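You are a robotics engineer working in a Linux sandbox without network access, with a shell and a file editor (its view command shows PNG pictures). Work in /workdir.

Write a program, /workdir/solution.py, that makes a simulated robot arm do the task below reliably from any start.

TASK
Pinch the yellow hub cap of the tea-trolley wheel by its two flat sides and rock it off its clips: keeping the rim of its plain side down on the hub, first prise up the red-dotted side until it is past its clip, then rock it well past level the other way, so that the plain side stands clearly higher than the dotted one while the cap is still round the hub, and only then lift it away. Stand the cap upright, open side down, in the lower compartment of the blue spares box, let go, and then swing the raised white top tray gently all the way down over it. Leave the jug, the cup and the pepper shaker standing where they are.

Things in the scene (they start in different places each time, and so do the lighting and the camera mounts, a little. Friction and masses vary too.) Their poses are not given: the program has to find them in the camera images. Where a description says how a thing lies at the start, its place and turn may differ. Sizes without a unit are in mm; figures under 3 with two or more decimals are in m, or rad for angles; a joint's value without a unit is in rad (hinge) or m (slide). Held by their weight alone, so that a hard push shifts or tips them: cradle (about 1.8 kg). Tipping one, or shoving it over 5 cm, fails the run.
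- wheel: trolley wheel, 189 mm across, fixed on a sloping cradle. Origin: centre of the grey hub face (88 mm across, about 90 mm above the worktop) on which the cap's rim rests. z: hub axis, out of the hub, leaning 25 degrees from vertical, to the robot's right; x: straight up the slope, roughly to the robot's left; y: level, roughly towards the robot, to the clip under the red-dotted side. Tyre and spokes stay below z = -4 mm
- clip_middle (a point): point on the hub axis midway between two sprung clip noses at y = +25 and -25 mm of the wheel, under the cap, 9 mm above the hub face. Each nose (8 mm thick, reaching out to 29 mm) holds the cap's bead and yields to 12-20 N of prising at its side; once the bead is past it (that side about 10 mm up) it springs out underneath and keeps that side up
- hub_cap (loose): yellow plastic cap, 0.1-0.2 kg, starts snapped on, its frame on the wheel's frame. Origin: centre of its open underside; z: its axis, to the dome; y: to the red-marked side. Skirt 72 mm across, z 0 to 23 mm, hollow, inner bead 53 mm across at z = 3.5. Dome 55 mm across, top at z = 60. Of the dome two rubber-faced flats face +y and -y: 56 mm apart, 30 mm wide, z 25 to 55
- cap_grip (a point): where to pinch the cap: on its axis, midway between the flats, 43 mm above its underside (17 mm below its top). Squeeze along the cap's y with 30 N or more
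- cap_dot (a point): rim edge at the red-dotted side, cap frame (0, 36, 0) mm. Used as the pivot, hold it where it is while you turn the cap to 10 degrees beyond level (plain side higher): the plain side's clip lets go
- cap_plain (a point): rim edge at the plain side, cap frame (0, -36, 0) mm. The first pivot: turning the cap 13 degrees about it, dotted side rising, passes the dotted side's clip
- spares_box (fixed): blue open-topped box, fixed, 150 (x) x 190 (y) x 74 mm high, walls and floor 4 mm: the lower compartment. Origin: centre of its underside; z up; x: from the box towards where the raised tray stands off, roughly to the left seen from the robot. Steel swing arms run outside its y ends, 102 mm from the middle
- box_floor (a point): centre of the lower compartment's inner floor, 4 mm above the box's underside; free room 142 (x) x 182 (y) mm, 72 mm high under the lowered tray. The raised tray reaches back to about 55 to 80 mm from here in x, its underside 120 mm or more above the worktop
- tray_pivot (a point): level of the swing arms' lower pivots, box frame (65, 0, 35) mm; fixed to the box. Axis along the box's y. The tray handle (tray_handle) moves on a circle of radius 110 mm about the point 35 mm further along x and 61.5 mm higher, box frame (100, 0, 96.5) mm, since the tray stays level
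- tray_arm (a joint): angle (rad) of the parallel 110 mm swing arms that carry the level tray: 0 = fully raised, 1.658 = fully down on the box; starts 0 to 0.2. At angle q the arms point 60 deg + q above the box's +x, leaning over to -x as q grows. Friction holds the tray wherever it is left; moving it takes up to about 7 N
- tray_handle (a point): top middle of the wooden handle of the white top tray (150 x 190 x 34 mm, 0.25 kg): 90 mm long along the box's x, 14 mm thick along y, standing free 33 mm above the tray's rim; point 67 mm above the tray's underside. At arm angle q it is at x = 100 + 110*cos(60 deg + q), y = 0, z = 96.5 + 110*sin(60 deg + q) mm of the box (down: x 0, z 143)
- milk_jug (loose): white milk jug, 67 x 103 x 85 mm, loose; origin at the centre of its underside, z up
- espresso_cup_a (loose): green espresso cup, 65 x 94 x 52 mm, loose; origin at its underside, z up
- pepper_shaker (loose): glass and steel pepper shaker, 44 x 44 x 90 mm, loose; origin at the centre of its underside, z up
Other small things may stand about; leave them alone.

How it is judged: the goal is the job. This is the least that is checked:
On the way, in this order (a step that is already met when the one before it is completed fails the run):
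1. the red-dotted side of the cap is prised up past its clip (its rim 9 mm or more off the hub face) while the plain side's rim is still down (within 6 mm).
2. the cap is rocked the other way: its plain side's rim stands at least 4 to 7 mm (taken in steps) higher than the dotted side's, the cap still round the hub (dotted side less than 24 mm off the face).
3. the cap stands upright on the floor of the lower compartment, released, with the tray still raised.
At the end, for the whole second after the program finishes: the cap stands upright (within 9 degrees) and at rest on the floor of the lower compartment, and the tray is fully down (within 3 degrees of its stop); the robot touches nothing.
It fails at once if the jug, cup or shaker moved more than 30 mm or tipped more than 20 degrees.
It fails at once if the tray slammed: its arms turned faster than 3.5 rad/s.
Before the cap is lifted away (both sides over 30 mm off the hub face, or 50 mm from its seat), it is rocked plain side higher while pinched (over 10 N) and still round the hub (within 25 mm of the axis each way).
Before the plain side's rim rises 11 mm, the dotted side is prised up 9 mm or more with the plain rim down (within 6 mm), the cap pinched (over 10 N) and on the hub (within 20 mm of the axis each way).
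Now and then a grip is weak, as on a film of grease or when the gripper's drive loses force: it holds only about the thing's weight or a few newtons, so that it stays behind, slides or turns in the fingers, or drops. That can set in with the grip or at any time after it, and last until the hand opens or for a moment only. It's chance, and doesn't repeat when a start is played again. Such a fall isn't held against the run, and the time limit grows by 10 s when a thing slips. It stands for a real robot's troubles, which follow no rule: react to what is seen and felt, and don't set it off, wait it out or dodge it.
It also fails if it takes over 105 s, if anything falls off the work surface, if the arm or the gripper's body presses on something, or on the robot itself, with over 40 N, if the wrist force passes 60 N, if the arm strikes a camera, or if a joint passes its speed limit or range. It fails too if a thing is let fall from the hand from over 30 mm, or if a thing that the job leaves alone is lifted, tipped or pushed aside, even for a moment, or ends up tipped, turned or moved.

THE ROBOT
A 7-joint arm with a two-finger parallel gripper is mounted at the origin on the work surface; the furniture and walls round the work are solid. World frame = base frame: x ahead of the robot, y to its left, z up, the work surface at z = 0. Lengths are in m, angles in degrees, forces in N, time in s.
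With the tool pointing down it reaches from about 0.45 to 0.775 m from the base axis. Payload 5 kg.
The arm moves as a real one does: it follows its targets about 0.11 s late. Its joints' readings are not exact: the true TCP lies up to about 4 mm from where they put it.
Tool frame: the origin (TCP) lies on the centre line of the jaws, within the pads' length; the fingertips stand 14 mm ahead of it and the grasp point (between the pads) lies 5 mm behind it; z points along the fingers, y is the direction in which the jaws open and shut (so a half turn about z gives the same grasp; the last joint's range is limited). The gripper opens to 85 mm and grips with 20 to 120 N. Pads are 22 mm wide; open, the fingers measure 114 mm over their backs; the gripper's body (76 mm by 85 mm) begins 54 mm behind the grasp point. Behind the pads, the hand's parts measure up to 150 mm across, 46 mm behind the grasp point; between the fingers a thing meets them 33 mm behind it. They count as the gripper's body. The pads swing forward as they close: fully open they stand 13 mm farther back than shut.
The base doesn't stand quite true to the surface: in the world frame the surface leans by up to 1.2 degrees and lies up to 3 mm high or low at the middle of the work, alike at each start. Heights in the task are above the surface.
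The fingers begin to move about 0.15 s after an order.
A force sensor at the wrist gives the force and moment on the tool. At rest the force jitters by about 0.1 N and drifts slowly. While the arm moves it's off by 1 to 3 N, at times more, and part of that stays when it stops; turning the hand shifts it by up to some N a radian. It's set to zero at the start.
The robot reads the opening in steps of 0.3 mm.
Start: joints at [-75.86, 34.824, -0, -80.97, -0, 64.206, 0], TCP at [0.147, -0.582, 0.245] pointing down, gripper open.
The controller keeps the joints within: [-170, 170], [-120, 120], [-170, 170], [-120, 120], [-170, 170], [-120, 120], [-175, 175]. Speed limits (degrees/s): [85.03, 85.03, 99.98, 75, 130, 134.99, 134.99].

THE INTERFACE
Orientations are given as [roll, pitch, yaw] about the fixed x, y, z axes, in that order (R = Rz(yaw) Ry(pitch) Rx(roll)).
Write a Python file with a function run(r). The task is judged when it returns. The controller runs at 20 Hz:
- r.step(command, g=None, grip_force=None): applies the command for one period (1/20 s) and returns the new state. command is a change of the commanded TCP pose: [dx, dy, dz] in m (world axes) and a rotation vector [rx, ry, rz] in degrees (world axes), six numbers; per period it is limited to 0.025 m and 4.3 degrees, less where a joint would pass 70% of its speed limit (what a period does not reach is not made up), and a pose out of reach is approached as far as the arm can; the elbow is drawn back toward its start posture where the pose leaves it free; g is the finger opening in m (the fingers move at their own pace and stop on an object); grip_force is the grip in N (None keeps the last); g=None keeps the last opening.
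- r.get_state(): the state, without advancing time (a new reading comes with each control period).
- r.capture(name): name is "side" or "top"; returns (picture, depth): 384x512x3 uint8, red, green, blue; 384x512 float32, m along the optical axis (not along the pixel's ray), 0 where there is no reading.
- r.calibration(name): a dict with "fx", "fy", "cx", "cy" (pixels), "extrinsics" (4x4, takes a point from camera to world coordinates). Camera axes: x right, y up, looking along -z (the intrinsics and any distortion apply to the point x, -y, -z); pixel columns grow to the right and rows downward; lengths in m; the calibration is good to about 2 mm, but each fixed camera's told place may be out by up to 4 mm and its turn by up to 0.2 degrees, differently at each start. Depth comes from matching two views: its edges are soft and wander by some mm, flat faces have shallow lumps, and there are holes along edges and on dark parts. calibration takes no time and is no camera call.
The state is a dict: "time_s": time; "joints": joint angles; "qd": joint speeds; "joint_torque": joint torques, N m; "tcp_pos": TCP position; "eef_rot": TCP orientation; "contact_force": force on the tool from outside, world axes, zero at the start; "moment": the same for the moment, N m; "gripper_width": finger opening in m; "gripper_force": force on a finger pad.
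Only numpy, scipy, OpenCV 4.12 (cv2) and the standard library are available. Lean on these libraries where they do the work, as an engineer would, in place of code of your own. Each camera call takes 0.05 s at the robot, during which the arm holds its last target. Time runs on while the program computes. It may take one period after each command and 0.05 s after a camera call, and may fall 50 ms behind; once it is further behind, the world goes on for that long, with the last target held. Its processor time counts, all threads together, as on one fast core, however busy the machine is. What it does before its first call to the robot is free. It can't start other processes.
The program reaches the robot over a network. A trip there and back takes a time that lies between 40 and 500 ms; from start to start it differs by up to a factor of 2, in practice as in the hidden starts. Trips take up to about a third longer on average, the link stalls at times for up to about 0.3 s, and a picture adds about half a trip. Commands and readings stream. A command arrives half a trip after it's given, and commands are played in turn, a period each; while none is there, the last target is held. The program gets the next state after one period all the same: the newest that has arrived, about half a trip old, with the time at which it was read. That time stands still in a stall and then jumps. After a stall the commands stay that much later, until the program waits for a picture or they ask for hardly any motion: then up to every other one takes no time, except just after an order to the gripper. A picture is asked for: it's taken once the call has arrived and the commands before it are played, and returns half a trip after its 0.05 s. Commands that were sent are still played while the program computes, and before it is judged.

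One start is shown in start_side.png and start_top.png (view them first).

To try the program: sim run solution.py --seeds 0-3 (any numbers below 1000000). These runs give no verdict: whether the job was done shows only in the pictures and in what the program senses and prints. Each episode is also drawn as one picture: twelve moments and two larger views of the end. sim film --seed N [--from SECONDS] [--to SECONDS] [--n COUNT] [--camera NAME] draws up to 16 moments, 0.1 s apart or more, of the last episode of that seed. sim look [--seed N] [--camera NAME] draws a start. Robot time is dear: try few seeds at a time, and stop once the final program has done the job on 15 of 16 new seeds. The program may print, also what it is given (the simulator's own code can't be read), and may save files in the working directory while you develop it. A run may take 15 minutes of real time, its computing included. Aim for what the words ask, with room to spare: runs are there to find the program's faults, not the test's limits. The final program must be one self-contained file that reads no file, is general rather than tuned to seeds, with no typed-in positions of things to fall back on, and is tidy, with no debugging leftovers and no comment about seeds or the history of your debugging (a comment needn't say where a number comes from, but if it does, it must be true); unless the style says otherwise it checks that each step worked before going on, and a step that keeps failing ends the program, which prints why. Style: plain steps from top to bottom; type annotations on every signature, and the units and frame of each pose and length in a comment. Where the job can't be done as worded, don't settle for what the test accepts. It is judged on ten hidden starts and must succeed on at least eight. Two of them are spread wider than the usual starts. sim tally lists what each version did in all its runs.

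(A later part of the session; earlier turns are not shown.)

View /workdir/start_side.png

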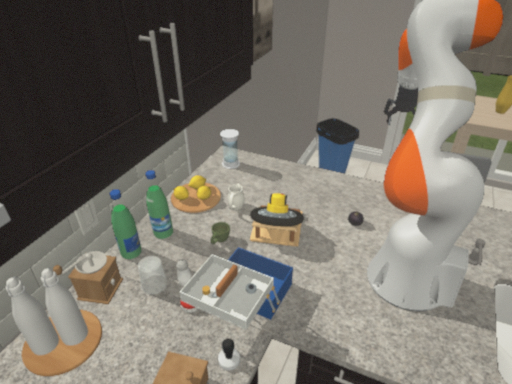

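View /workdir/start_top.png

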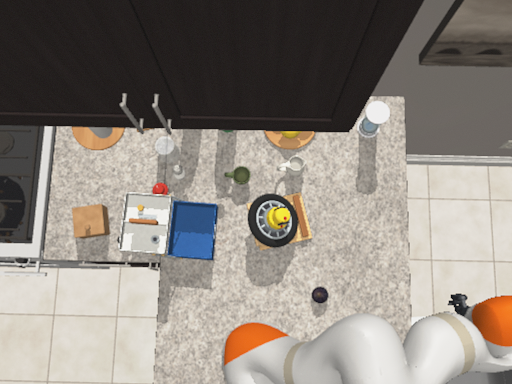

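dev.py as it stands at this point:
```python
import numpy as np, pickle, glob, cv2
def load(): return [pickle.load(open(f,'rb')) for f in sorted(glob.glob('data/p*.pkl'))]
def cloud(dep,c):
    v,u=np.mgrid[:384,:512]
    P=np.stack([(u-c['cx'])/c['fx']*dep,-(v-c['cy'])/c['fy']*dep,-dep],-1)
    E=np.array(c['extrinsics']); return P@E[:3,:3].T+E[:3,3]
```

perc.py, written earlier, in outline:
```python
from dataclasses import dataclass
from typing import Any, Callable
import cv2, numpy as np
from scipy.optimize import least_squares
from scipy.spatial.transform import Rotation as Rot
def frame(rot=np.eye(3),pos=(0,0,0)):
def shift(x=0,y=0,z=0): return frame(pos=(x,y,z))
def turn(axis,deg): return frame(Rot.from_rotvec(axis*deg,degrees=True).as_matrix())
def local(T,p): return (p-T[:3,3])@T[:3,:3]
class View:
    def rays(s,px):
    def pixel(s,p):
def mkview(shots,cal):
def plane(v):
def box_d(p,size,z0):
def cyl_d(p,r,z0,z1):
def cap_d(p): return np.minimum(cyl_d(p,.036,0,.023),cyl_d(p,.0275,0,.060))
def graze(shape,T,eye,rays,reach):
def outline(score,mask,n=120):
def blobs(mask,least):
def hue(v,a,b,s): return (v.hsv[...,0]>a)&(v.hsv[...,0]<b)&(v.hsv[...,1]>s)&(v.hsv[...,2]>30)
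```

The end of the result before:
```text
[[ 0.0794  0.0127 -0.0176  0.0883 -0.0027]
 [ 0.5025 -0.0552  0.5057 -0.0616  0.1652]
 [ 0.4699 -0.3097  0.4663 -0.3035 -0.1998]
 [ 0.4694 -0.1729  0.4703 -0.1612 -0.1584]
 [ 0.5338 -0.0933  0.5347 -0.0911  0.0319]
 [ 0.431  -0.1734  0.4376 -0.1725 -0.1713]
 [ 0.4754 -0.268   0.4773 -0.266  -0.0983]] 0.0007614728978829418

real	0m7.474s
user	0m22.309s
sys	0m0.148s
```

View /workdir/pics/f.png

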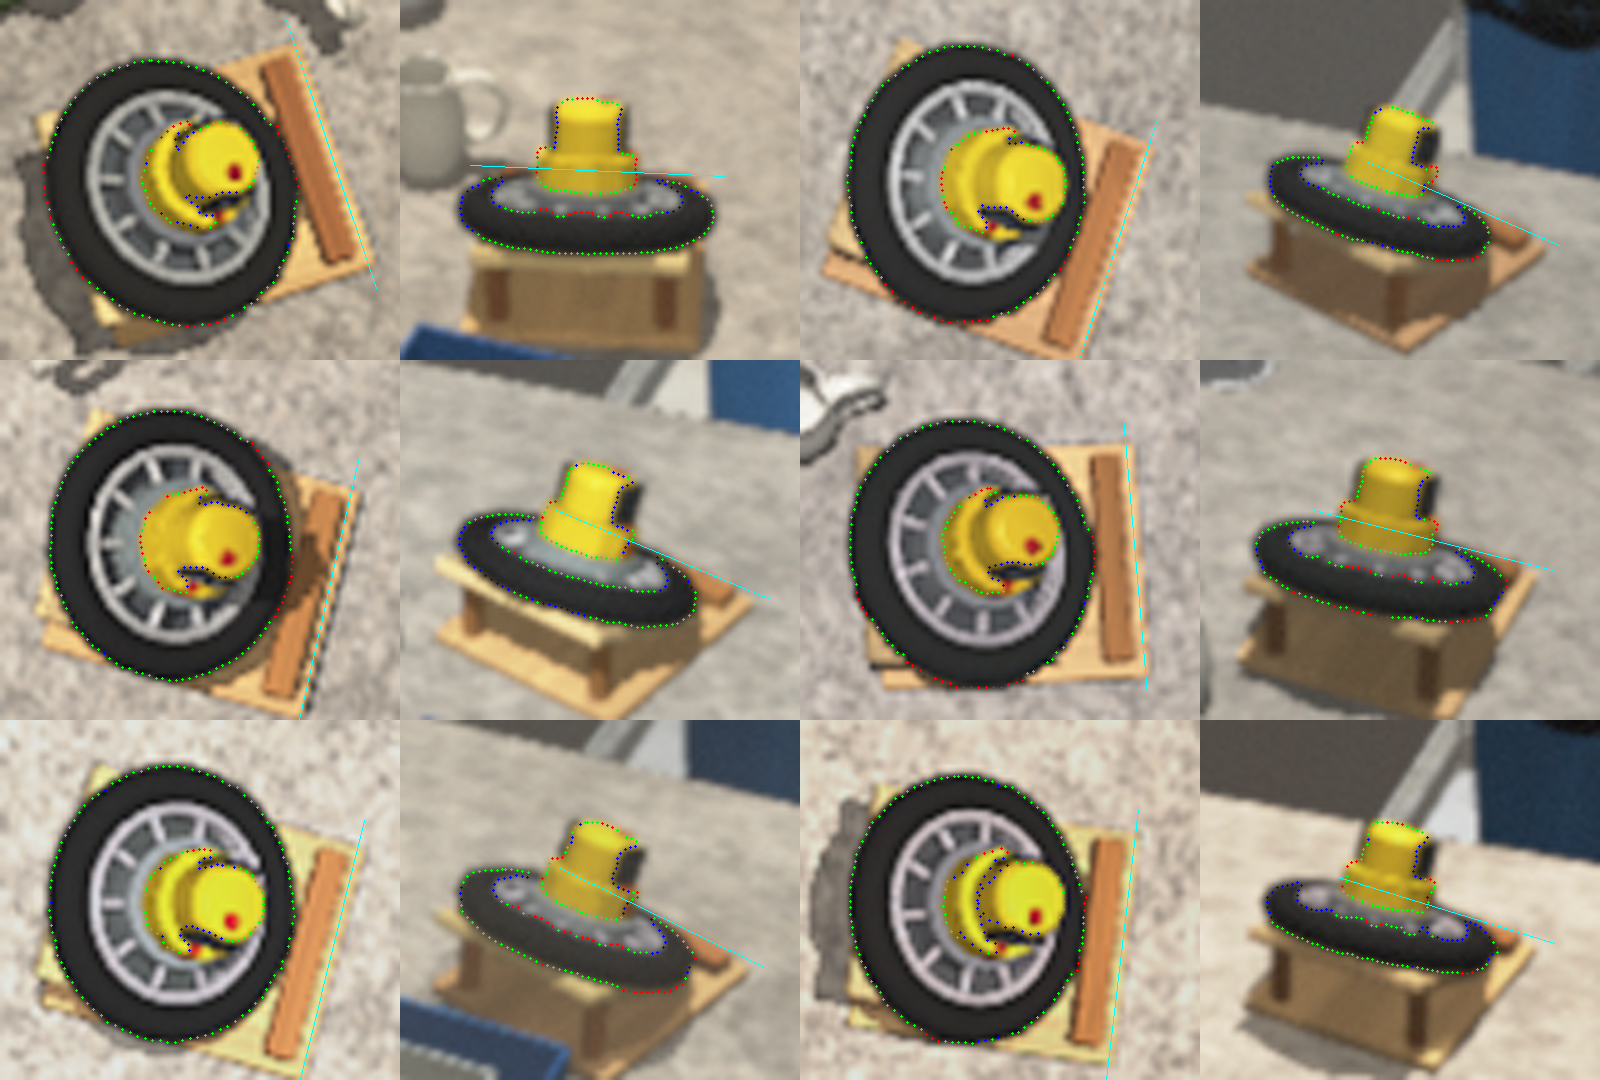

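```bash
cd /workdir; cat > t2.py <<'E'
from dev import load
from perc import *
import time
np.set_printoptions(precision=4,suppress=True,linewidth=150)
tiles=[];S=[];BAR=[]
def wheel(T,x,y,yaw,h=.09): return T@shift(x,y,h)@turn(Z,90+yaw)@turn(Y,-25)
def hullpts(o):
    h=cv2.convexHull(o.astype(np.float32));return o[[cv2.pointPolygonTest(h,tuple(map(float,p)),True)<.5 for p in o]]
DD=load()
for x in DD:
    V=[mkview(x[n][:2],x['cal_'+n]) for n in ('top','side')];T=[plane(v) for v in V]
    p=local(T[0],V[0].points)
    m=blobs(hue(V[0],40,66,.55)&(p[...,2]>.085)&(p[...,2]<.18),100)[0]
    c=np.nanmedian(p[m],0);cw=np.nanmedian(V[0].points[m],0)
    mb=blobs(hue(V[0],15,31,.5)&near(V[0],cw+(0,-.06,-.1),.12),30)[0]
    vv,uu=np.nonzero(mb);d=V[0].rays(np.c_[uu,vv])@T[0][:3,:3];o=local(T[0],V[0].eye[:3,3]);pp=o+d*((.03-o[2])/d[:,2])[:,None]
    a=np.linalg.svd(pp[:,:2]-pp[:,:2].mean(0))[2][0];BAR.append(np.degrees(np.arctan(a[1]/a[0])))
    O=[]
    for v,t in zip(V,T):
        m=blobs(hue(v,40,66,.5)&near(v,cw,.06),50)[0]
        oc=hullpts(outline(v.rgb[...,1]-v.rgb[...,2],m,100))
        w=(wheel(t,c[0],c[1]+.017,0)@[0,0,-.015,1])[:3]
        val=v.rgb.max(-1);reg=near(v,w,.115)
        dark=np.percentile(val[reg],10)
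        mt=blobs((val<dark+22)&(v.hsv[...,1]<.3)&reg,50)[0]
        ot=hullpts(outline(dark+70-val,mt,120))
        O.append((oc,ot))
    S.append((V,T,O,c))
print(np.array(BAR))
def res(q,g,s):
    V,T,O,c=s;out=[]
    for i in (0,1):
        W=wheel(T[i],q[2*i],q[2*i+1],q[4]*100,g[3])
        tyre=lambda p:np.hypot(np.hypot(p[...,0],p[...,1])-g[0],p[...,2]-g[2])-g[1]
        cap=lambda p:np.minimum(cyl_d(p,.036,0,.023),cyl_d(p,g[6]-g[5],0,.060-g[5])-g[5])
        out+=[graze(cap,W,V[i].eye,V[i].rays(O[i][0]),.07)-g[4],graze(tyre,W,V[i].eye,V[i].rays(O[i][1]),.1)]
    return np.concatenate(out)
q0=np.concatenate([[s[3][0],s[3][1]+.017]*2+[0] for s in S]);g0=[.08,.0145,-.019,.09,0,.005,.0275,0,0,0]
F=lambda a:np.concatenate([res(a[10+5*i:15+5*i],a[:10],s) for i,s in enumerate(S)])
r=least_squares(F,np.r_[g0,q0],loss='soft_l1',f_scale=.001,max_nfev=30)
r=least_squares(F,r.x,loss='cauchy',f_scale=.001,max_nfev=30)
print(r.x.reshape(-1,5),np.median(abs(r.fun)))
print(r.x[14::5]*100-BAR)
# box
for x,s in zip(DD,S):
    V,T=s[:2];p=local(T[0],V[0].points)
    m=blobs(hue(V[0],200,232,.45)&(abs(p[...,2]-.04)<.06),500)[0];c=np.nanmedian(p[m],0)
    def Bx(t,x,y,yaw): return t@shift(x,y,0)@turn(Z,90+yaw)
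    def H(q): return shift(.1+.11*np.cos(np.pi/3+q),0,.0965+.11*np.sin(np.pi/3+q))
    O=[]
    for v,t in zip(V,T):
        B=Bx(t,c[0],c[1],0)
        m=blobs(hue(v,200,232,.4)&near(v,B[:3,3]+(0,0,.035),.16),100)[0]
        ob=outline(v.rgb[...,2]-v.rgb[...,0]+10,m,150)
        pl=local(B,v.points)
        m=blobs(hue(v,15,33,.42)&near(v,(B@H(.1))[:3,3]-(0,0,.015),.09)&~(pl[...,2]<.13),40)[0]
        oh=outline(v.rgb[...,0]-v.rgb[...,2],m,60)
        O.append((ob,oh))
    def rb(a):
        out=[]
        for i in (0,1):
            B=Bx(T[i],a[2*i],a[2*i+1],a[4]*100);v=V[i];Hh=B@H(a[5]*10)
            rb_=v.rays(O[i][0])
            g=np.minimum(abs(graze(lambda p:box_d(p,(.15,.19,.074),0),B,v.eye,rb_,.15)-a[6]),abs(graze(lambda p:box_d(p,(.15,.19,.034),-.067),Hh,v.eye,rb_,.15)+a[6]))
            out+=[g,graze(lambda p:box_d(p,(.09,.014,a[8]),-a[8]),Hh,v.eye,v.rays(O[i][1]),.06)-a[7]]
        return np.concatenate(out)
    t0=time.process_time()
    r=least_squares(rb,[c[0],c[1],c[0],c[1],0,.01,0,0,.033],loss='soft_l1',f_scale=.002,max_nfev=20)
    r=least_squares(rb,r.x,loss='cauchy',f_scale=.001,max_nfev=20)
    print(r.x,np.median(abs(r.fun)),time.process_time()-t0)
    e=r.fun;j=0;row=[]
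    for i in (0,1):
        B=Bx(T[i],r.x[0],r.x[1],0)@shift(.06,0,.08);cu,cv=V[i].pixel(B[:3,3]).astype(int)
        im=cv2.resize(V[i].rgb[cv-50:cv+50,cu-60:cu+60,::-1].astype(np.uint8),None,fx=4,fy=4,interpolation=cv2.INTER_CUBIC)
        f=lambda p:tuple(int(a) for a in np.round((p-(cu-60,cv-50)+.5)*4-.5))
        for p in np.vstack(O[i]):
            cv2.circle(im,f(p),1,(0,255,0) if abs(e[j])<.0012 else (0,0,255) if e[j]>0 else (255,0,0),-1);j+=1
        row.append(im)
    tiles.append(np.hstack(row))
cv2.imwrite('pics/f.png',np.vstack([np.hstack(tiles[i:i+2]) for i in (0,2,4)]))
E
OMP_NUM_THREADS=1 OPENBLAS_NUM_THREADS=1 python3 t2.py
```

View /workdir/pics/f.png

```text
[ 16.2562 -20.8324 -17.7855   2.2209 -18.0822 -10.0825]
[[ 0.0885  0.0017 -0.017   0.1804 -0.0049]
 [-0.0109  0.0277  0.1158 -0.3013 -0.2908]
 [ 0.4879 -0.0521  0.4595  0.0561  0.1621]
 [ 0.4563 -0.29    0.4216 -0.1567 -0.2243]
 [ 0.4551 -0.162   0.4299 -0.0339 -0.1822]
 [ 0.5171 -0.088   0.4848  0.0279 -0.0037]
 [ 0.4193 -0.1626  0.3982 -0.0429 -0.1928]
 [ 0.4605 -0.2542  0.435  -0.1231 -0.1126]] 0.0006873741646154742
[-0.0447 -1.6026 -0.4368 -2.5949 -1.1988 -1.1764]
[ 0.4679  0.1808  0.469   0.1702  0.0089  0.0053 -0.0017 -0.0026  0.0386] 0.000486810558360386 0.6866183200000009
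[ 0.4255  0.2179  0.4191  0.2161 -0.1313  0.015  -0.0019 -0.0036  0.6868] 0.0008301570562170195 0.49764561000000107
[ 0.4303  0.1272  0.4297  0.1322 -0.089   0.0071 -0.002  -0.0027  0.037 ] 0.0004076188700049173 0.6601227099999996
[ 0.3943  0.1709  0.3969  0.1743  0.0046  0.0059 -0.0022 -0.002   0.0277] 0.0006714312391806012 0.7122661099999998
Traceback (most recent call last):
  File "/workdir/t2.py", line 53, in <module>
    m=blobs(hue(v,200,232,.4)&near(v,B[:3,3]+(0,0,.035),.16),100)[0]
      ~~~~~~~~~~~~~~~~~~~~~~~~~~~~~~~~~~~~~~~~~~~~~~~~~~~~~~~~~~~^^^
IndexError: list index out of range
```

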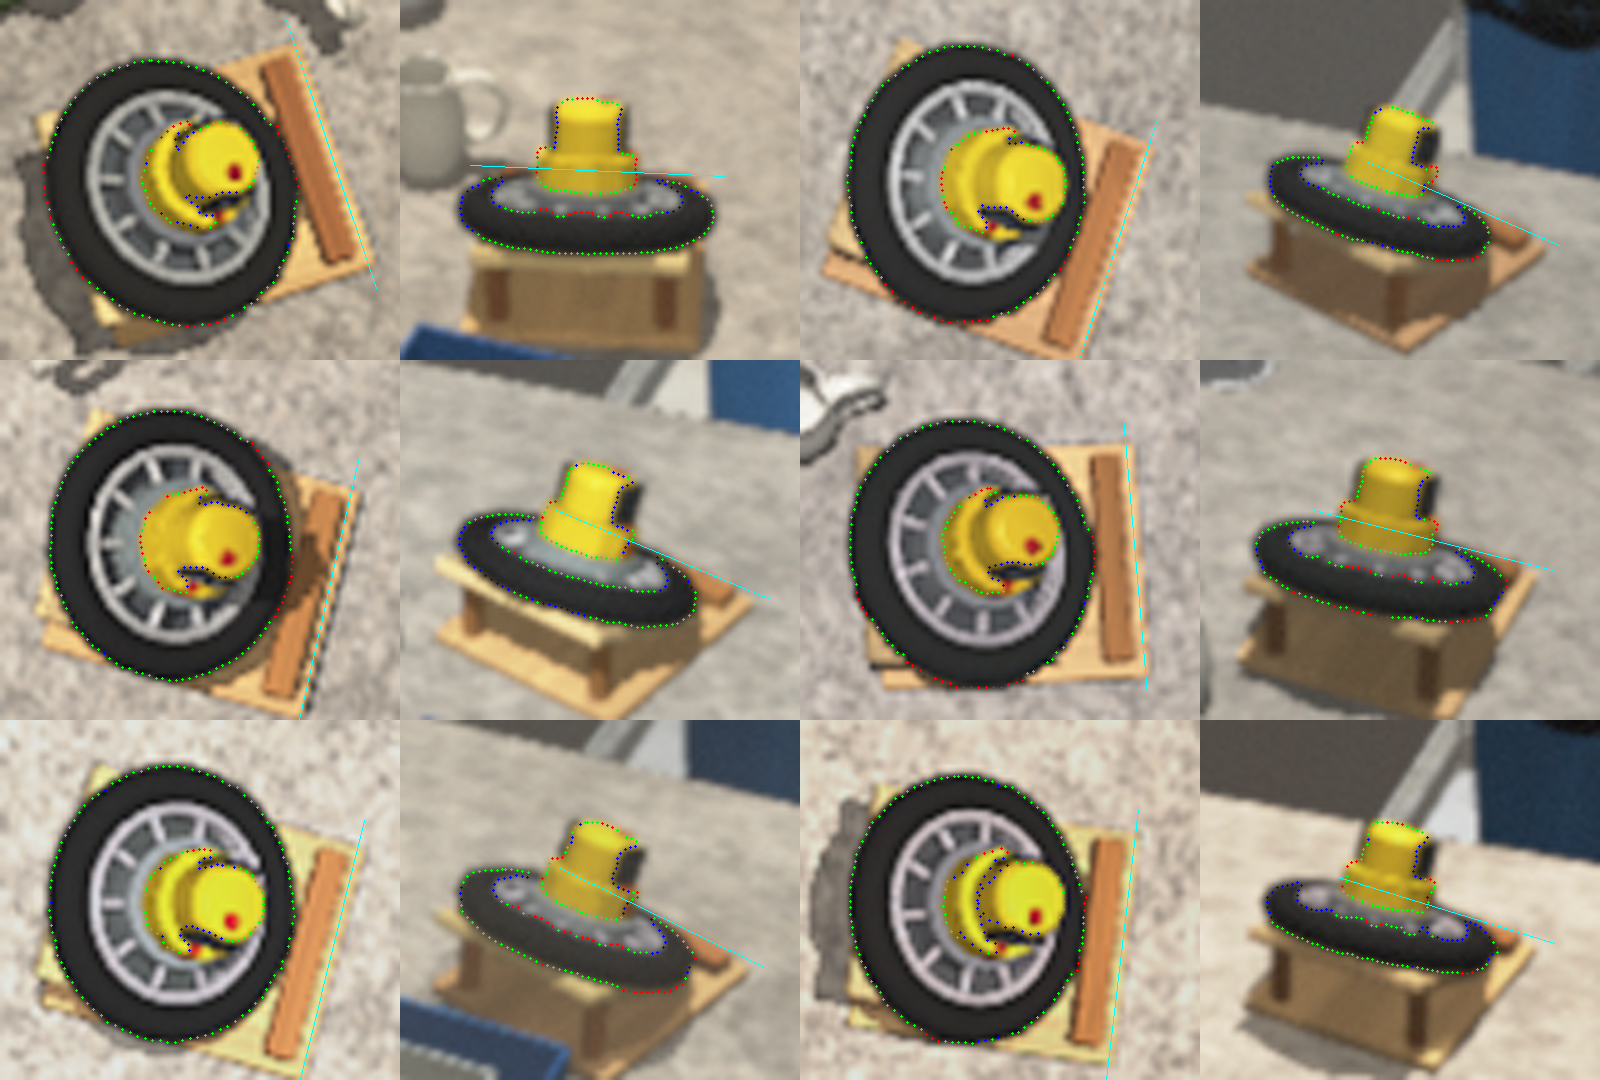

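```bash
cd /workdir; sed -i 's/q\[4\]\*100,g\[3\])/q[4]*100,.09)/; s/hue(v,200,232,.4)/hue(v,200,232,.28)/; s/hue(v,15,33,.42)/hue(v,15,33,.33)/; s/(.09,.014,a\[8\]),-a\[8\])/(.09,.014,.035),-.035)/; s/^F=lambda a:np.concatenate(\[res/F=lambda a:np.concatenate([a[[3,7,8,9]]]+[res/' t2.py; OMP_NUM_THREADS=1 OPENBLAS_NUM_THREADS=1 python3 t2.py
```

View /workdir/pics/f.png

```text
[ 16.2562 -20.8324 -17.7855   2.2209 -18.0822 -10.0825]
[[ 0.0994  0.0057 -0.0192  0.     -0.0021]
 [-0.0054  0.0256 -0.     -0.     -0.    ]
 [ 0.5029 -0.0562  0.5046 -0.0603  0.1674]
 [ 0.4693 -0.3102  0.4658 -0.302  -0.2175]
 [ 0.4698 -0.1736  0.4705 -0.1609 -0.167 ]
 [ 0.5335 -0.0942  0.535  -0.0904  0.0158]
 [ 0.431  -0.1743  0.4373 -0.1716 -0.1881]
 [ 0.4757 -0.2687  0.4776 -0.2637 -0.1129]] 0.0007596229205388957
[ 0.4851 -0.9209  1.0825 -0.636  -0.7251 -1.2093]
[ 0.4679  0.1808  0.4688  0.1703  0.0098  0.0051 -0.0018 -0.0022  0.033 ] 0.000536351836109076 0.46044956999999975
[ 0.4252  0.2177  0.419   0.2159 -0.1259  0.0144 -0.0021 -0.0021  0.033 ] 0.0007912176493202218 0.5054512100000004
[ 0.4303  0.1272  0.4293  0.1322 -0.0886  0.0069 -0.002  -0.0026  0.033 ] 0.00042783926227183506 0.5347171700000004
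[ 0.3946  0.1708  0.397   0.1743  0.0044  0.006  -0.0021 -0.0024  0.033 ] 0.0006338583863872295 0.5251448290000003
[ 0.4858  0.0432  0.4908  0.0407 -0.0064  0.0047 -0.0026 -0.0031  0.033 ] 0.0005582849563129343 0.5674814799999996
[ 0.4483  0.0776  0.4466  0.0788 -0.0648  0.0064 -0.0029 -0.003   0.033 ] 0.0006338100693207228 0.5147341500000007
```

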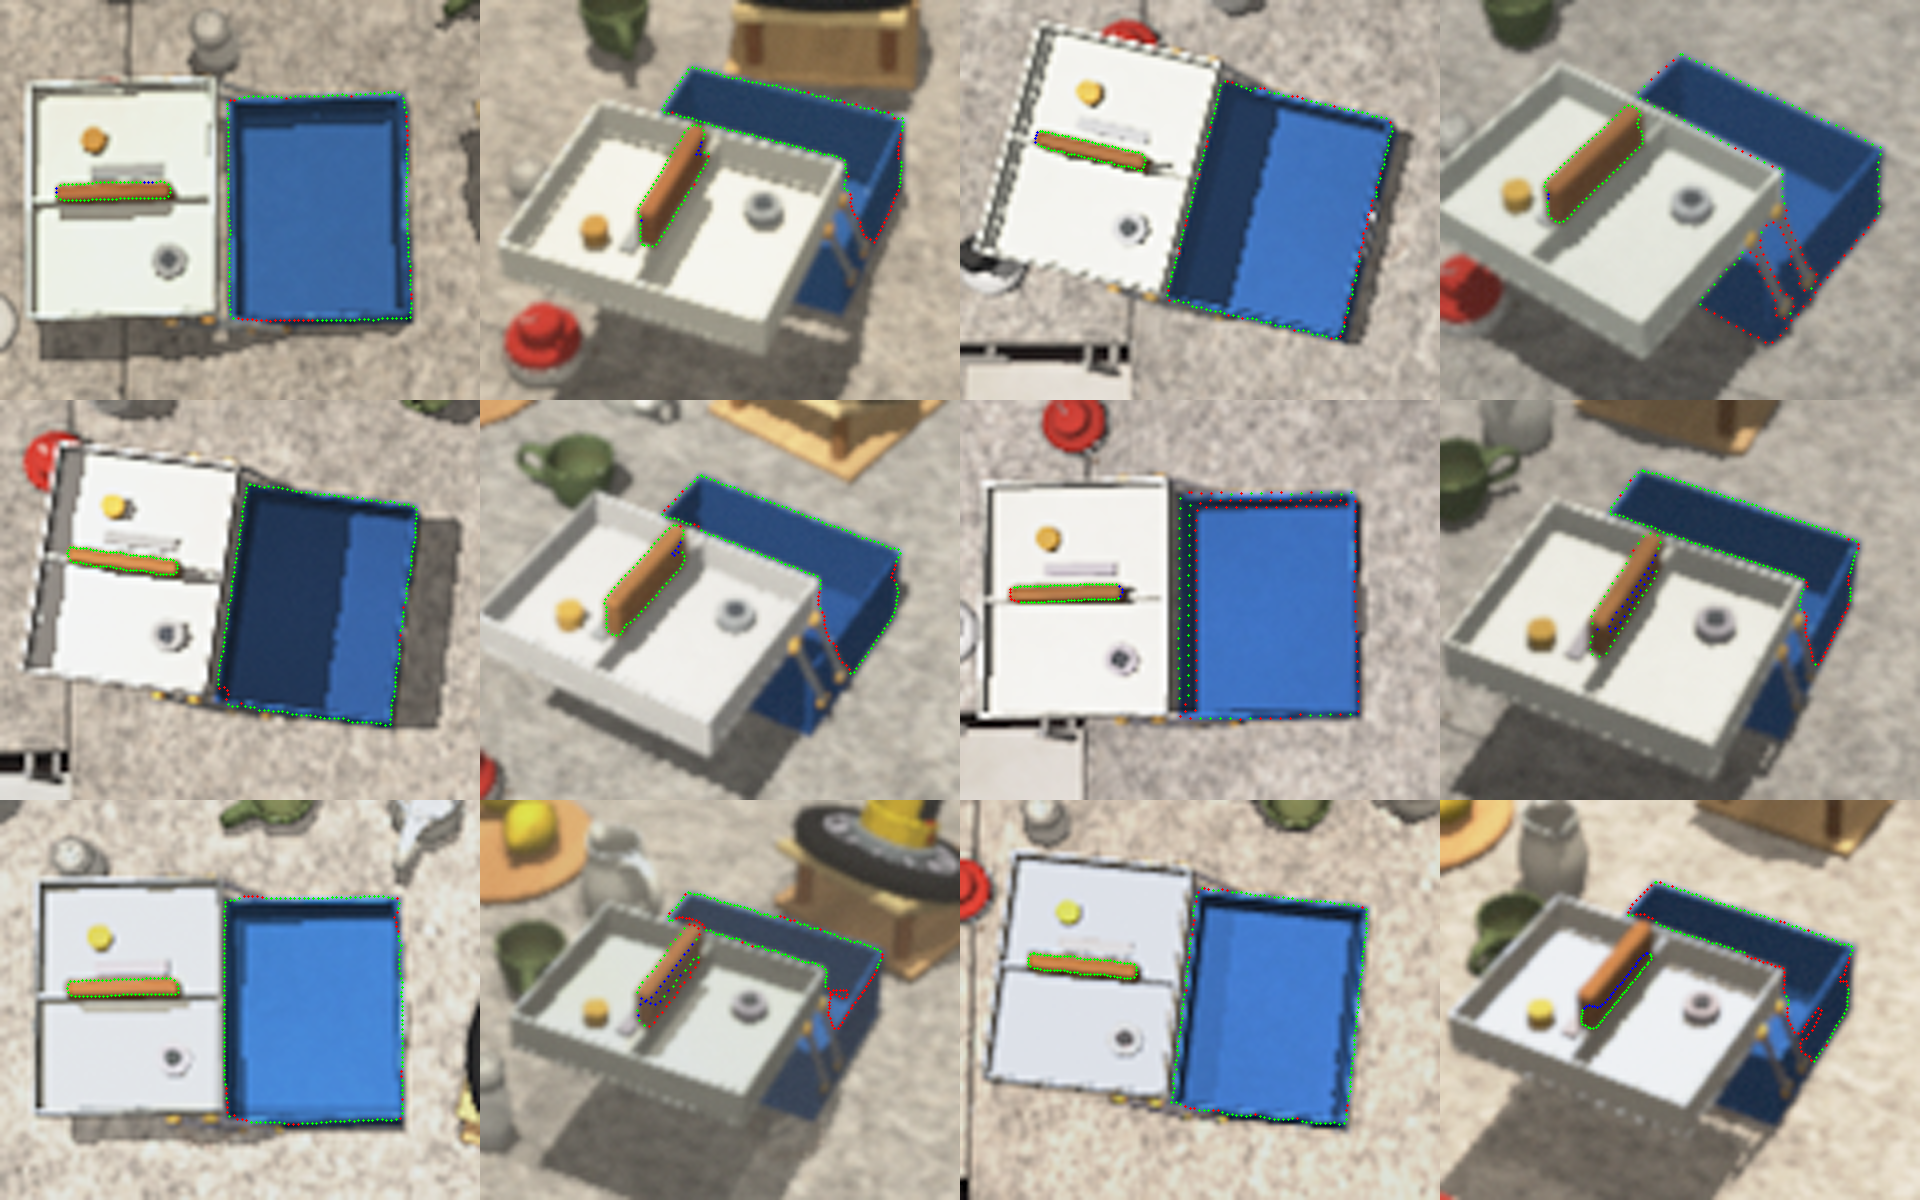

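```bash
cd /workdir; cat > v4.py <<'E'
from dev import *
np.set_printoptions(precision=3,suppress=True)
D=load()
for x in D[:3]:
    im,dep=x['side'][0];P=cloud(dep,x['cal_side']);k=(dep>0)&(im.max(-1)<60)&(abs(P[...,0]-.64)<.02)&(P[...,2]>.3);p=P[k]
    print('door z',np.percentile(p[:,2],[.05,.3]),'y',np.percentile(p[:,1],[.02,.2]), np.median(p[:,0]))
    im,dep=x['top'][0];P=cloud(dep,x['cal_top']);k=(dep>0)&(abs(P[...,0]-.64)<.02)&(P[...,2]>.3);p=P[k]
    print('top door z',np.percentile(p[:,2],[.05,.3]),'y',np.percentile(p[:,1],[.02,.2]), np.median(p[:,0]))
x=D[0];im,dep=x['top'][0];P=cloud(dep,x['cal_top']);w=np.array([.1466,-.5818,.5308]);d=np.linalg.norm(P-w,axis=-1)
k=(dep>0)&(d<.2)
print(np.histogram(d[k],bins=np.arange(.04,.16,.01)))
E
python3 v4.py; for s in $(seq 10 25); do sim look --seed $s --camera top; done | tail -3; ls pics; sim tally
```

```text
door z [0.47  0.477] y [-0.255 -0.224] 0.6473593892454201
top door z [0.446 0.473] y [-0.25  -0.241] 0.6452845430427796
door z [0.463 0.47 ] y [-0.252 -0.225] 0.6470289920665164
top door z [0.464 0.482] y [-0.254 -0.246] 0.6515446591193916
door z [0.47  0.476] y [-0.241 -0.217] 0.6480468350429335
top door z [0.469 0.482] y [-0.253 -0.245] 0.6503602760443328
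(array([   0,    0,  181, 1026,  728,  251,   77,   75,   65,   70,   72]), array([0.04, 0.05, 0.06, 0.07, 0.08, 0.09, 0.1 , 0.11, 0.12, 0.13, 0.14,
       0.15]))
picture: /workdir/pics/look_14.png
picture: /workdir/pics/look_15.png
picture: /workdir/pics/look_16.png
b.png
f.png
film_6_0.png
film_6_1.png
film_6_2.png
film_6_3.png
film_6_4.png
film_6_5.png
look_1.png
look_10.png
look_11.png
look_12.png
look_13.png
look_14.png
look_15.png
look_16.png
look_2.png
look_3.png
look_4.png
look_5.png
look_6.png
look_7.png
look_8.png
look_9.png
side_all.png
top_all.png
w.png
z.png
version 1, probe.py: 6 runs, on seeds 0-5; peak wrist force 0 N, highest fall 0 mm, largest shift of a thing to be left alone 0 mm
The program as it stands hasn't run.
```

```bash
cd /workdir; python3 -c "
import cv2,numpy as np
I=[cv2.imread(f'pics/look_{i}.png') for i in range(1,17)];print(I[0].shape)
I=[cv2.resize(i,(512,384))[100:320,60:420] for i in I]
cv2.imwrite('pics/looks.png',np.vstack([np.hstack(I[i:i+4]) for i in range(0,16,4)]))"; rm pics/look_*
```

View /workdir/pics/looks.png

```text
(384, 512, 3)
```

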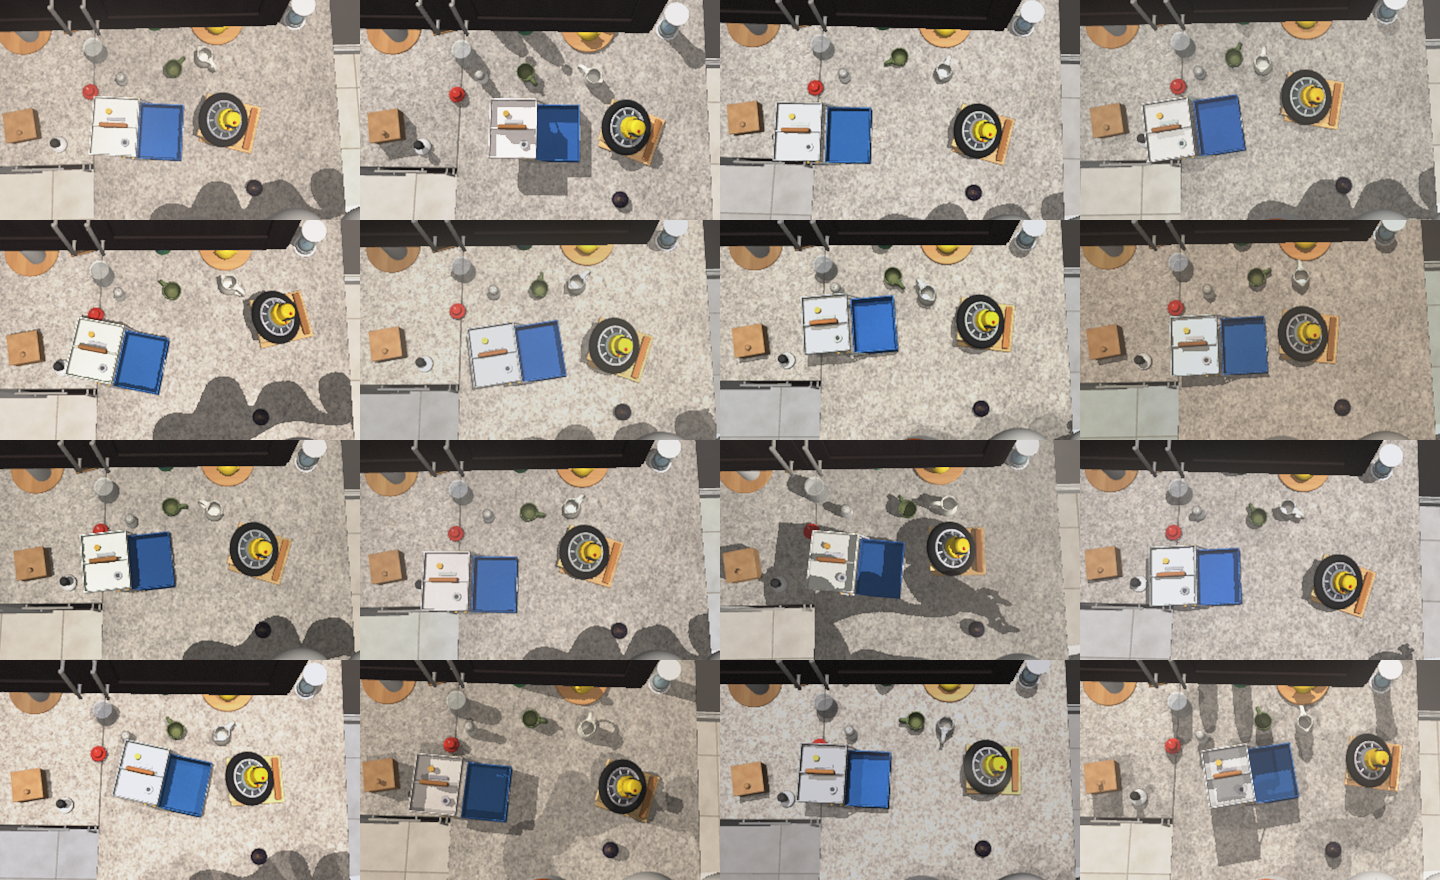

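```bash
cd /workdir; cat > part_see.py <<'E'
"""Rock the hub cap off the trolley wheel, stand it in the spares box and close the tray.

Poses are 4x4 matrices that take a point from the named frame to the world (= robot base) frame.
Lengths are in m, forces in N, moments in N m, times in s, angles in degrees unless marked rad.
"""
from dataclasses import dataclass
from typing import Any, Callable, Sequence

import cv2
import numpy as np
from scipy.optimize import least_squares
from scipy.spatial.transform import Rotation

Array = np.ndarray
Shape = Callable[[Array], Array]  # points (m, the thing's frame) -> signed distance to it (m)
X, Y, Z = np.eye(3)
inv = np.linalg.inv
norm = np.linalg.norm

HUB_HEIGHT = 0.089  # m, hub face above the worktop
HUB_LEAN = 25.0  # degrees from vertical
CAP_RADIUS = 0.036  # m, skirt
CAP_HEIGHT = 0.060  # m, cap frame z
TRAY_DOWN = 1.658  # rad, swing arm angle at the stop
EDGE_BIAS = 0.0012  # m, how far inside a thing its colour outline lies


class Failure(Exception):
    """A step that did not work; the text says why."""


# ---------------------------------------------------------------- poses and shapes

def pose(rot: Array, pos: Sequence[float]) -> Array:
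    """Pose from a rotation matrix and a position (m, parent frame)."""
    out = np.eye(4)
    out[:3, :3], out[:3, 3] = rot, pos
    return out


def shift(x: float, y: float, z: float) -> Array:
    """Pure translation (m, axes of the frame it is applied in)."""
    return pose(np.eye(3), (x, y, z))


def turn(axis: Array, degrees: float, about: Sequence[float] = (0, 0, 0)) -> Array:
    """Rotation about a unit axis through a point (m, the frame it is applied in)."""
    rot = Rotation.from_rotvec(axis * degrees, degrees=True).as_matrix()
    return pose(rot, about - rot @ about)


def local(frame: Array, points: Array) -> Array:
    """World points (m) expressed in a frame."""
    return (points - frame[:3, 3]) @ frame[:3, :3]


def world(frame: Array, point: Sequence[float]) -> Array:
    """A point (m) of a frame expressed in the world."""
    return frame[:3, :3] @ point + frame[:3, 3]


def handle_in_box(angle: float) -> Array:
    """Pose of the tray handle's top middle in the box frame (m) at a swing arm angle (rad)."""
    return shift(0.100 + 0.110 * np.cos(np.pi / 3 + angle), 0, 0.0965 + 0.110 * np.sin(np.pi / 3 + angle))


def block(length: float, width: float, bottom: float, top: float) -> Shape:
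    """Cuboid centred on the z axis of its own frame (m)."""
    def distance(p: Array) -> Array:
        q = np.abs(p - (0, 0, (bottom + top) / 2)) - np.array([length, width, top - bottom]) / 2
        return norm(np.maximum(q, 0), axis=-1) + np.minimum(q.max(-1), 0)
    return distance


def drum(radius: float, bottom: float, top: float, fillet: float = 0.0) -> Shape:
    """Cylinder with rounded edges on the z axis of its own frame (m)."""
    def distance(p: Array) -> Array:
        a = np.hypot(p[..., 0], p[..., 1]) - radius + fillet
        b = np.abs(p[..., 2] - (bottom + top) / 2) - (top - bottom) / 2 + fillet
        return np.hypot(np.maximum(a, 0), np.maximum(b, 0)) + np.minimum(np.maximum(a, b), 0) - fillet
    return distance


SKIRT = drum(CAP_RADIUS, 0, 0.023)  # m, cap frame
DOME = drum(0.0275, 0, CAP_HEIGHT, 0.004)  # m, cap frame
TYRE = drum(0.0935, -0.031, -0.005, 0.013)  # m, wheel frame
BOX = block(0.150, 0.190, 0, 0.074)  # m, box frame
TRAY = block(0.150, 0.190, -0.067, -0.033)  # m, handle frame
HANDLE = block(0.090, 0.014, -0.035, 0)  # m, handle frame


def cap_shape(p: Array) -> Array:
    """Signed distance (m) from points (m, cap frame) to the cap."""
    return np.minimum(SKIRT(p), DOME(p))


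# ---------------------------------------------------------------- seeing

@dataclass
class View:
    """One picture with its geometry."""
    rgb: Array
    hsv: Array  # hue in degrees, saturation 0..1, value 0..255
    points: Array  # m, world, one per pixel, NaN without a depth reading
    eye: Array  # camera pose, world
    focal: Array  # pixels; the second is negative because rows grow downward
    centre: Array  # pixels

    def rays(self, pixels: Array) -> Array:
        """Unit world directions through pixels (column, row)."""
        rays = np.c_[(pixels - self.centre) / self.focal, -np.ones(len(pixels))] @ self.eye[:3, :3].T
        return rays / norm(rays, axis=1, keepdims=True)

    def around(self, point: Array, radius: float) -> Array:
        """Mask of the pixels that a ball (m, world) covers."""
        p = local(self.eye, point)
        u, v = self.centre - self.focal * p[:2] / p[2]
        rows, cols = np.ogrid[:self.rgb.shape[0], :self.rgb.shape[1]]
        return (cols - u) ** 2 + (rows - v) ** 2 < (radius * self.focal[0] / p[2]) ** 2

    def coloured(self, hue_from: float, hue_to: float, saturation: float) -> Array:
        """Mask of the pixels of a hue range (degrees) with at least this saturation."""
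        hue, sat, value = np.moveaxis(self.hsv, -1, 0)
        return (hue > hue_from) & (hue < hue_to) & (sat > saturation) & (value > 25)

    def graze(self, shape: Shape, frame: Array, rays: Array, reach: float) -> Array:
        """How far (m) each ray passes outside a shape that lies within reach (m) of its world pose."""
        start, along = local(frame, self.eye[:3, 3]), rays @ frame[:3, :3]
        depth = -along @ start
        for half in (reach, reach / 6):
            depths = depth[:, None] + np.linspace(-half, half, 13)
            gaps = shape(start + along[:, None] * depths[..., None])
            depth = depths[np.arange(len(rays)), gaps.argmin(1)]
        return gaps.min(1)


def look(r: Any, name: str) -> View:
    """Take a picture."""
    picture, depth = r.capture(name)
    cal = r.calibration(name)
    eye = np.array(cal["extrinsics"], float)
    depth = np.where(depth > 0, depth, np.nan)
    rows, cols = np.indices(depth.shape)
    points = np.stack([(cols - cal["cx"]) / cal["fx"] * depth, (cal["cy"] - rows) / cal["fy"] * depth, -depth], -1)
    rgb = picture.astype(np.float32)
    return View(rgb, cv2.cvtColor(rgb, cv2.COLOR_RGB2HSV), points @ eye[:3, :3].T + eye[:3, 3], eye,
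                np.array([cal["fx"], -cal["fy"]]), np.array([cal["cx"], cal["cy"]]))


def largest(mask: Array, least: int, what: str) -> Array:
    """The largest connected patch of a mask; it must have at least this many pixels."""
    count, labels, stats, _ = cv2.connectedComponentsWithStats(mask.astype(np.uint8))
    if count < 2 or stats[1:, cv2.CC_STAT_AREA].max() < least:
        raise Failure(f"cannot see the {what}")
    return labels == 1 + stats[1:, cv2.CC_STAT_AREA].argmax()


def outline(strength: Array, patch: Array, count: int, convex: bool) -> Array:
    """Sub-pixel points (column, row) round a patch, where its colour strength fades."""
    x, y, w, h = cv2.boundingRect(patch.astype(np.uint8))
    x, y = max(x - 4, 0), max(y - 4, 0)
    strength, patch = strength[y:y + h + 8, x:x + w + 8], patch[y:y + h + 8, x:x + w + 8].astype(np.uint8)
    peak = cv2.dilate(strength * patch, np.ones((5, 5)))
    share = np.maximum(strength / np.maximum(peak, 1) * cv2.dilate(patch, None), cv2.erode(patch, None))
    fine = cv2.resize(share, None, fx=6, fy=6) > 0.4
    edge = max(cv2.findContours(fine.astype(np.uint8), cv2.RETR_EXTERNAL, cv2.CHAIN_APPROX_NONE)[0], key=len)
    hull, edge = cv2.convexHull(edge), edge[::max(len(edge) // count, 1), 0]
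    if convex:
        edge = edge[[cv2.pointPolygonTest(hull, (float(u), float(v)), True) < 3 for u, v in edge]]
    return (edge + 0.5) / 6 - 0.5 + (x, y)


def fit(misses: Callable[[Array], Array], guess: Sequence[float], scale: Sequence[float]) -> tuple[Array, float]:
    """Robust least squares on distances (m): the parameters and the median distance left."""
    rough = least_squares(misses, guess, x_scale=scale, loss="soft_l1", f_scale=0.002, max_nfev=12, ftol=1e-3)
    fine = least_squares(misses, rough.x, x_scale=scale, loss="cauchy", f_scale=0.001, max_nfev=12, ftol=1e-4)
    return fine.x, float(np.median(np.abs(fine.fun)))


def find_worktop(view: View) -> Array:
    """World pose of the worktop as this camera sees it: origin under the robot, z its normal."""
    p = view.points[::2, ::2].reshape(-1, 3)
    p = p[(np.abs(p[:, 2]) < 0.03) & (p[:, 0] > 0.2) & (np.abs(p[:, 1]) < 0.42) & (norm(p, axis=1) < 0.775)]
    terms, keep = np.c_[p[:, :2], np.ones(len(p))], np.ones(len(p), bool)
    for band in (0.015, 0.010, 0.008, 0.008):  # m, off the plane
        plane = np.linalg.lstsq(terms[keep], p[keep, 2], rcond=None)[0]
        keep = np.abs(terms @ plane - p[:, 2]) < band
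    return pose(Rotation.align_vectors([[-plane[0], -plane[1], 1]], [Z])[0].as_matrix(), (0, 0, plane[2]))


def between(a: Array, b: Array, share: float) -> Array:
    """The pose this share of the way from world pose a to b."""
    swing = Rotation.from_matrix(b[:3, :3] @ a[:3, :3].T).as_rotvec()
    return pose(Rotation.from_rotvec(swing * share).as_matrix() @ a[:3, :3], a[:3, 3] + share * (b - a)[:3, 3])


def yellow(view: View) -> Array:
    """Mask of the cap's colour."""
    return view.coloured(40, 68, 0.42)


def find_wheel(views: Sequence[View], tops: Sequence[Array]) -> list[Array]:
    """World pose of the wheel as each camera (top, side) sees it, from the outlines of tyre and cap."""
    def wheel(top: Array, x: float, y: float, yaw: float) -> Array:
        return top @ shift(x, y, HUB_HEIGHT) @ turn(Z, 90 + yaw) @ turn(Y, -HUB_LEAN)

    p = local(tops[0], views[0].points)  # m, worktop frame
    raised = (p[..., 2] > HUB_HEIGHT) & (p[..., 2] < HUB_HEIGHT + 0.08) & (norm(p, axis=-1) < 0.8)
    x, y, _ = np.median(p[largest(yellow(views[0]) & raised, 120, "cap on the wheel")], axis=0)
    y += 0.04 * np.sin(np.radians(HUB_LEAN))  # the visible part of the cap leans out to the right
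    edges = []
    for view, top in zip(views, tops):
        guess = wheel(top, x, y, 0)
        cap = largest(yellow(view) & view.around(world(guess, (0, 0, 0.03)), 0.06), 60, "cap")
        area, value = view.around(world(guess, (0, 0, -0.015)), 0.115), view.hsv[..., 2]
        black = float(np.percentile(value[area], 10))
        tyre = largest(area & (value < black + 22) & (view.hsv[..., 1] < 0.3), 100, "tyre")
        edges.append((view.rays(outline(view.rgb[..., 1] - view.rgb[..., 2], cap, 90, True)),
                      view.rays(outline(black + 70 - value, tyre, 100, True))))

    def poses(q: Array) -> list[Array]:
        return [wheel(top, *q[2 * i:2 * i + 2], q[4]) for i, top in enumerate(tops)]

    def misses(q: Array) -> Array:
        return np.concatenate([np.r_[view.graze(cap_shape, at, cap, 0.07) + EDGE_BIAS, view.graze(TYRE, at, tyre, 0.1)]
                               for view, at, (cap, tyre) in zip(views, poses(q), edges)])

    q, miss = fit(misses, [x, y, x, y, 0], [0.001] * 4 + [1])
    if miss > 0.002 or norm(q[:2] - q[2:4]) > 0.03:
        raise Failure("the wheel's outline does not match the pictures")
    return poses(q)


def handle_rays(view: View, handle: Array) -> Array:
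    """World rays along the outline of the wooden handle near a world pose."""
    low = local(handle, view.points)[..., 2] < -0.06
    wood = view.coloured(15, 34, 0.3) & view.around(world(handle, (0, 0, -0.015)), 0.085) & ~low
    return view.rays(outline(view.rgb[..., 0] - view.rgb[..., 2], largest(wood, 40, "tray handle"), 50, True))


def find_box(views: Sequence[View], tops: Sequence[Array]) -> tuple[list[Array], float]:
    """World pose of the box as each camera (top, side) sees it, and the swing arms' angle (rad)."""
    def box(top: Array, x: float, y: float, yaw: float) -> Array:
        return top @ shift(x, y, 0) @ turn(Z, 90 + yaw)

    p = local(tops[0], views[0].points)  # m, worktop frame
    low = (np.abs(p[..., 2] - 0.04) < 0.06) & (norm(p, axis=-1) < 0.8)
    floor = p[largest(views[0].coloured(200, 232, 0.35) & low, 800, "blue box")][:, :2].astype(np.float32)
    (x, y), _, yaw = cv2.minAreaRect(floor)
    yaw = (yaw + 45) % 90 - 45
    edges = []
    for view, top in zip(views, tops):
        guess = box(top, x, y, yaw)
        blue = view.coloured(200, 232, 0.25) & view.around(world(guess, (0, 0, 0.035)), 0.15)
        edge = outline(view.rgb[..., 2] - view.rgb[..., 0] + 10, largest(blue, 100, "blue box"), 100, False)
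        edges.append((view.rays(edge), handle_rays(view, guess @ handle_in_box(0.1))))

    def poses(q: Array) -> list[Array]:
        return [box(top, *q[2 * i:2 * i + 2], q[4]) for i, top in enumerate(tops)]

    def misses(q: Array) -> Array:
        out = []
        for view, at, (blue, wood) in zip(views, poses(q), edges):
            handle = at @ handle_in_box(q[5])
            # Blue ends either at the box's own edge or where the tray hides it.
            out.append(np.minimum(np.abs(view.graze(BOX, at, blue, 0.15) + EDGE_BIAS),
                                  np.abs(view.graze(TRAY, handle, blue, 0.15) - EDGE_BIAS)))
            out.append(view.graze(HANDLE, handle, wood, 0.06) + EDGE_BIAS)
        return np.concatenate(out)

    q, miss = fit(misses, [x, y, x, y, yaw, 0.1], [0.001] * 4 + [0.5, 0.01])
    if miss > 0.002 or norm(q[:2] - q[2:4]) > 0.03:
        raise Failure("the box's outline does not match the pictures")
    return poses(q), float(q[5])

E
cat > t3.py <<'E'
from dev import load
from part_see import *
import time
np.set_printoptions(precision=4,suppress=True,linewidth=150)
class R:
    def __init__(s,x,k):s.x=x;s.k=k
    def capture(s,n):return s.x[n][s.k]
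    def calibration(s,n):return s.x['cal_'+n]
yaw=lambda T:round(np.degrees(np.arctan2(T[1,0],T[0,0]))-90,1)
for x,b in zip(load(),[ 16.2562,-20.8324,-17.7855,2.2209,-18.0822,-10.0825]):
  for k in (0,2):
    t=time.process_time();V=[look(R(x,k),n) for n in('top','side')];T=[find_worktop(v) for v in V]
    W=find_wheel(V,T);B,q=find_box(V,T)
    print(W[0][:3,3],(W[1]-W[0])[:3,3],yaw(W[0]),round(b,1),'|',B[0][:3,3],(B[1]-B[0])[:3,3],yaw(B[0]),round(q,3),round(time.process_time()-t,2))
E
OMP_NUM_THREADS=1 OPENBLAS_NUM_THREADS=1 python3 t3.py
cat > exp_tail.py <<'E'
import pickle,os,time
class Log:
    def __init__(s,r): s.r=r;s.L=[];s.C=[];s.tag=''
    def step(s,c,g=None,grip_force=None):
        st=s.r.step(c,g,grip_force);s.L.append((s.tag,np.array(c),g,grip_force,st));return st
    def get_state(s): return s.r.get_state()
    def calibration(s,n): return s.r.calibration(n)
    def capture(s,n):
        c=s.r.capture(n);s.C.append((len(s.L),n,c));return c
def tcp(s): return pose(Rotation.from_euler('xyz',s['eef_rot'],degrees=True).as_matrix(),s['tcp_pos'])
class Arm:
    def __init__(s,r): s.r=r;s.s=r.get_state();s.T=tcp(s.s)
    def send(s,T,g=None,f=None):
        c=np.r_[(T-s.T)[:3,3],Rotation.from_matrix(T[:3,:3]@s.T[:3,:3].T).as_rotvec(degrees=True)];s.T=T;s.s=s.r.step(c,g,f)
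    def hold(s,t,g=None,f=None):
        for i in range(int(t*20)): s.send(s.T,g,f)
    def move(s,T,t):
        a=s.T;n=int(t*20)
        for i in range(1,n+1): s.send(between(a,T,.5-.5*np.cos(np.pi*i/n)))
def run(r0):
    r=Log(r0);out={}
    try: body(r,out)
    finally: pickle.dump(dict(L=r.L,C=r.C,cal={n:r.calibration(n) for n in('top','side')},**out),open('data/e%d.pkl'%len(os.listdir('data')),'wb'))
def body(r,out):
    V=[look(r,n) for n in('top','side')];T=[find_worktop(v) for v in V]
    Ws=find_wheel(V,T);W=between(*Ws,.5);out['W']=W;out['Ws']=Ws
    G=shift(0,0,.039)@turn(Y,180);a=Arm(r)
    r.tag='go';a.move(W@shift(-.05,0,.04)@G,3);a.move(W@shift(0,0,.03)@G,.8);a.move(W@G,1);a.hold(1)
    F0=a.s['contact_force'].copy();out['F0']=F0;out['M0']=a.s['moment'].copy()
    off=np.zeros(3)
    def comply(C,want,gain,g=None,f=None):
        F=W[:3,:3].T@(a.s['contact_force']-F0)
        off[:]+=np.clip((F-want)*gain,-.005,.005)*.05
        a.send(W@shift(*off)@C@G,g,f)
    r.tag='close'
    for w in np.r_[np.linspace(.085,.072,8),np.linspace(.072,.05,70)]: comply(np.eye(4),0,np.array([0,3e-4,0]),w,20)
    for i in range(20): comply(np.eye(4),0,np.array([0,1e-4,0]),0.04,20)
    r.tag='firm';a.hold(1,0.04,70);r.capture('side')
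    for nm,d in (('wx',X),('wy',Y),('wz',-Z)):
        r.tag=nm;T0=a.T;a.move(W@shift(*(off+d*.0008))@G,.3);a.hold(1);a.move(T0,.3);a.hold(.7)
    r.tag='up'
    for an in np.r_[np.linspace(0,14,120),[14]*15]: comply(turn(X,an,(0,-.036,0)),np.array([0,0,5]),1e-4)
    r.capture('side');r.tag='back'
    C=turn(X,14,(0,-.036,0))
    for an in np.r_[np.linspace(0,25,160),[25]*15]: comply(C@turn(X,-an,(0,.036,0)),0,np.array([1e-4,1e-4,0]))
    r.capture('side');r.tag='lift';C=C@turn(X,-25,(0,.036,0))
    for h in np.linspace(0,.03,50): comply(shift(0,0,h)@C,0,np.array([1e-4,1e-4,0]))
    a.hold(1);r.capture('side');r.capture('top')
E
cat part_see.py exp_tail.py > exp1.py
```

```text
[ 0.5031 -0.0573  0.0876] [ 0.0035 -0.0052  0.002 ] 17.2 16.3 | [0.4677 0.1809 0.0032] [ 0.0007 -0.0112  0.0008] 0.9 0.051 0.25
[ 0.5031 -0.0573  0.0873] [ 0.0023 -0.0054  0.0025] 17.5 16.3 | [0.4677 0.1809 0.003 ] [ 0.0006 -0.011   0.0011] 0.9 0.052 0.22
[ 0.4702 -0.3111  0.0819] [-0.0046  0.0077 -0.0025] -20.7 -20.8 | [0.4252 0.2177 0.0028] [-0.0066  0.0019 -0.0037] -12.6 0.18 0.23
[ 0.4703 -0.3112  0.0815] [-0.0044  0.0075 -0.0022] -20.6 -20.8 | [0.4251 0.2172 0.0032] [-0.0061 -0.0014 -0.0043] -12.6 0.15 0.19
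[ 0.4701 -0.1745  0.0895] [-0.0002  0.0113 -0.0034] -15.6 -17.8 | [0.4303 0.1272 0.0062] [-0.0008  0.0047 -0.0038] -8.8 0.073 0.19
[ 0.4701 -0.1745  0.0892] [-0.0003  0.0117 -0.0029] -15.5 -17.8 | [0.4305 0.1273 0.0057] [-0.001   0.0048 -0.0032] -8.7 0.074 0.21
[ 0.5338 -0.0948  0.0889] [0.0011 0.0028 0.0007] 2.5 2.2 | [0.395  0.1785 0.0048] [ 0.0019 -0.0038 -0.0008] 0.6 0.068 0.19
[ 0.5337 -0.0949  0.0889] [0.0011 0.0028 0.0008] 2.4 2.2 | [0.3949 0.1785 0.0053] [ 0.0017 -0.0034 -0.001 ] 0.6 0.068 0.19
[ 0.4319 -0.1751  0.0825] [0.0057 0.0015 0.0004] -17.4 -18.1 | [ 0.4849  0.0439 -0.0033] [ 0.004  -0.002   0.0007] -0.6 0.064 0.25
[ 0.4318 -0.1751  0.0824] [0.0056 0.0014 0.0006] -17.2 -18.1 | [ 0.4851  0.044  -0.0032] [ 0.0036 -0.0019  0.0006] -0.7 0.065 0.22
[ 0.476  -0.2699  0.0855] [0.001  0.0034 0.0015] -8.2 -10.1 | [0.4484 0.0788 0.0027] [-0.0007  0.0015  0.0008] -6.3 0.087 0.17
[ 0.4759 -0.27    0.0855] [0.0015 0.0035 0.0015] -8.4 -10.1 | [0.4483 0.0787 0.0027] [-0.0007  0.0021  0.001 ] -6.4 0.088 0.19
```

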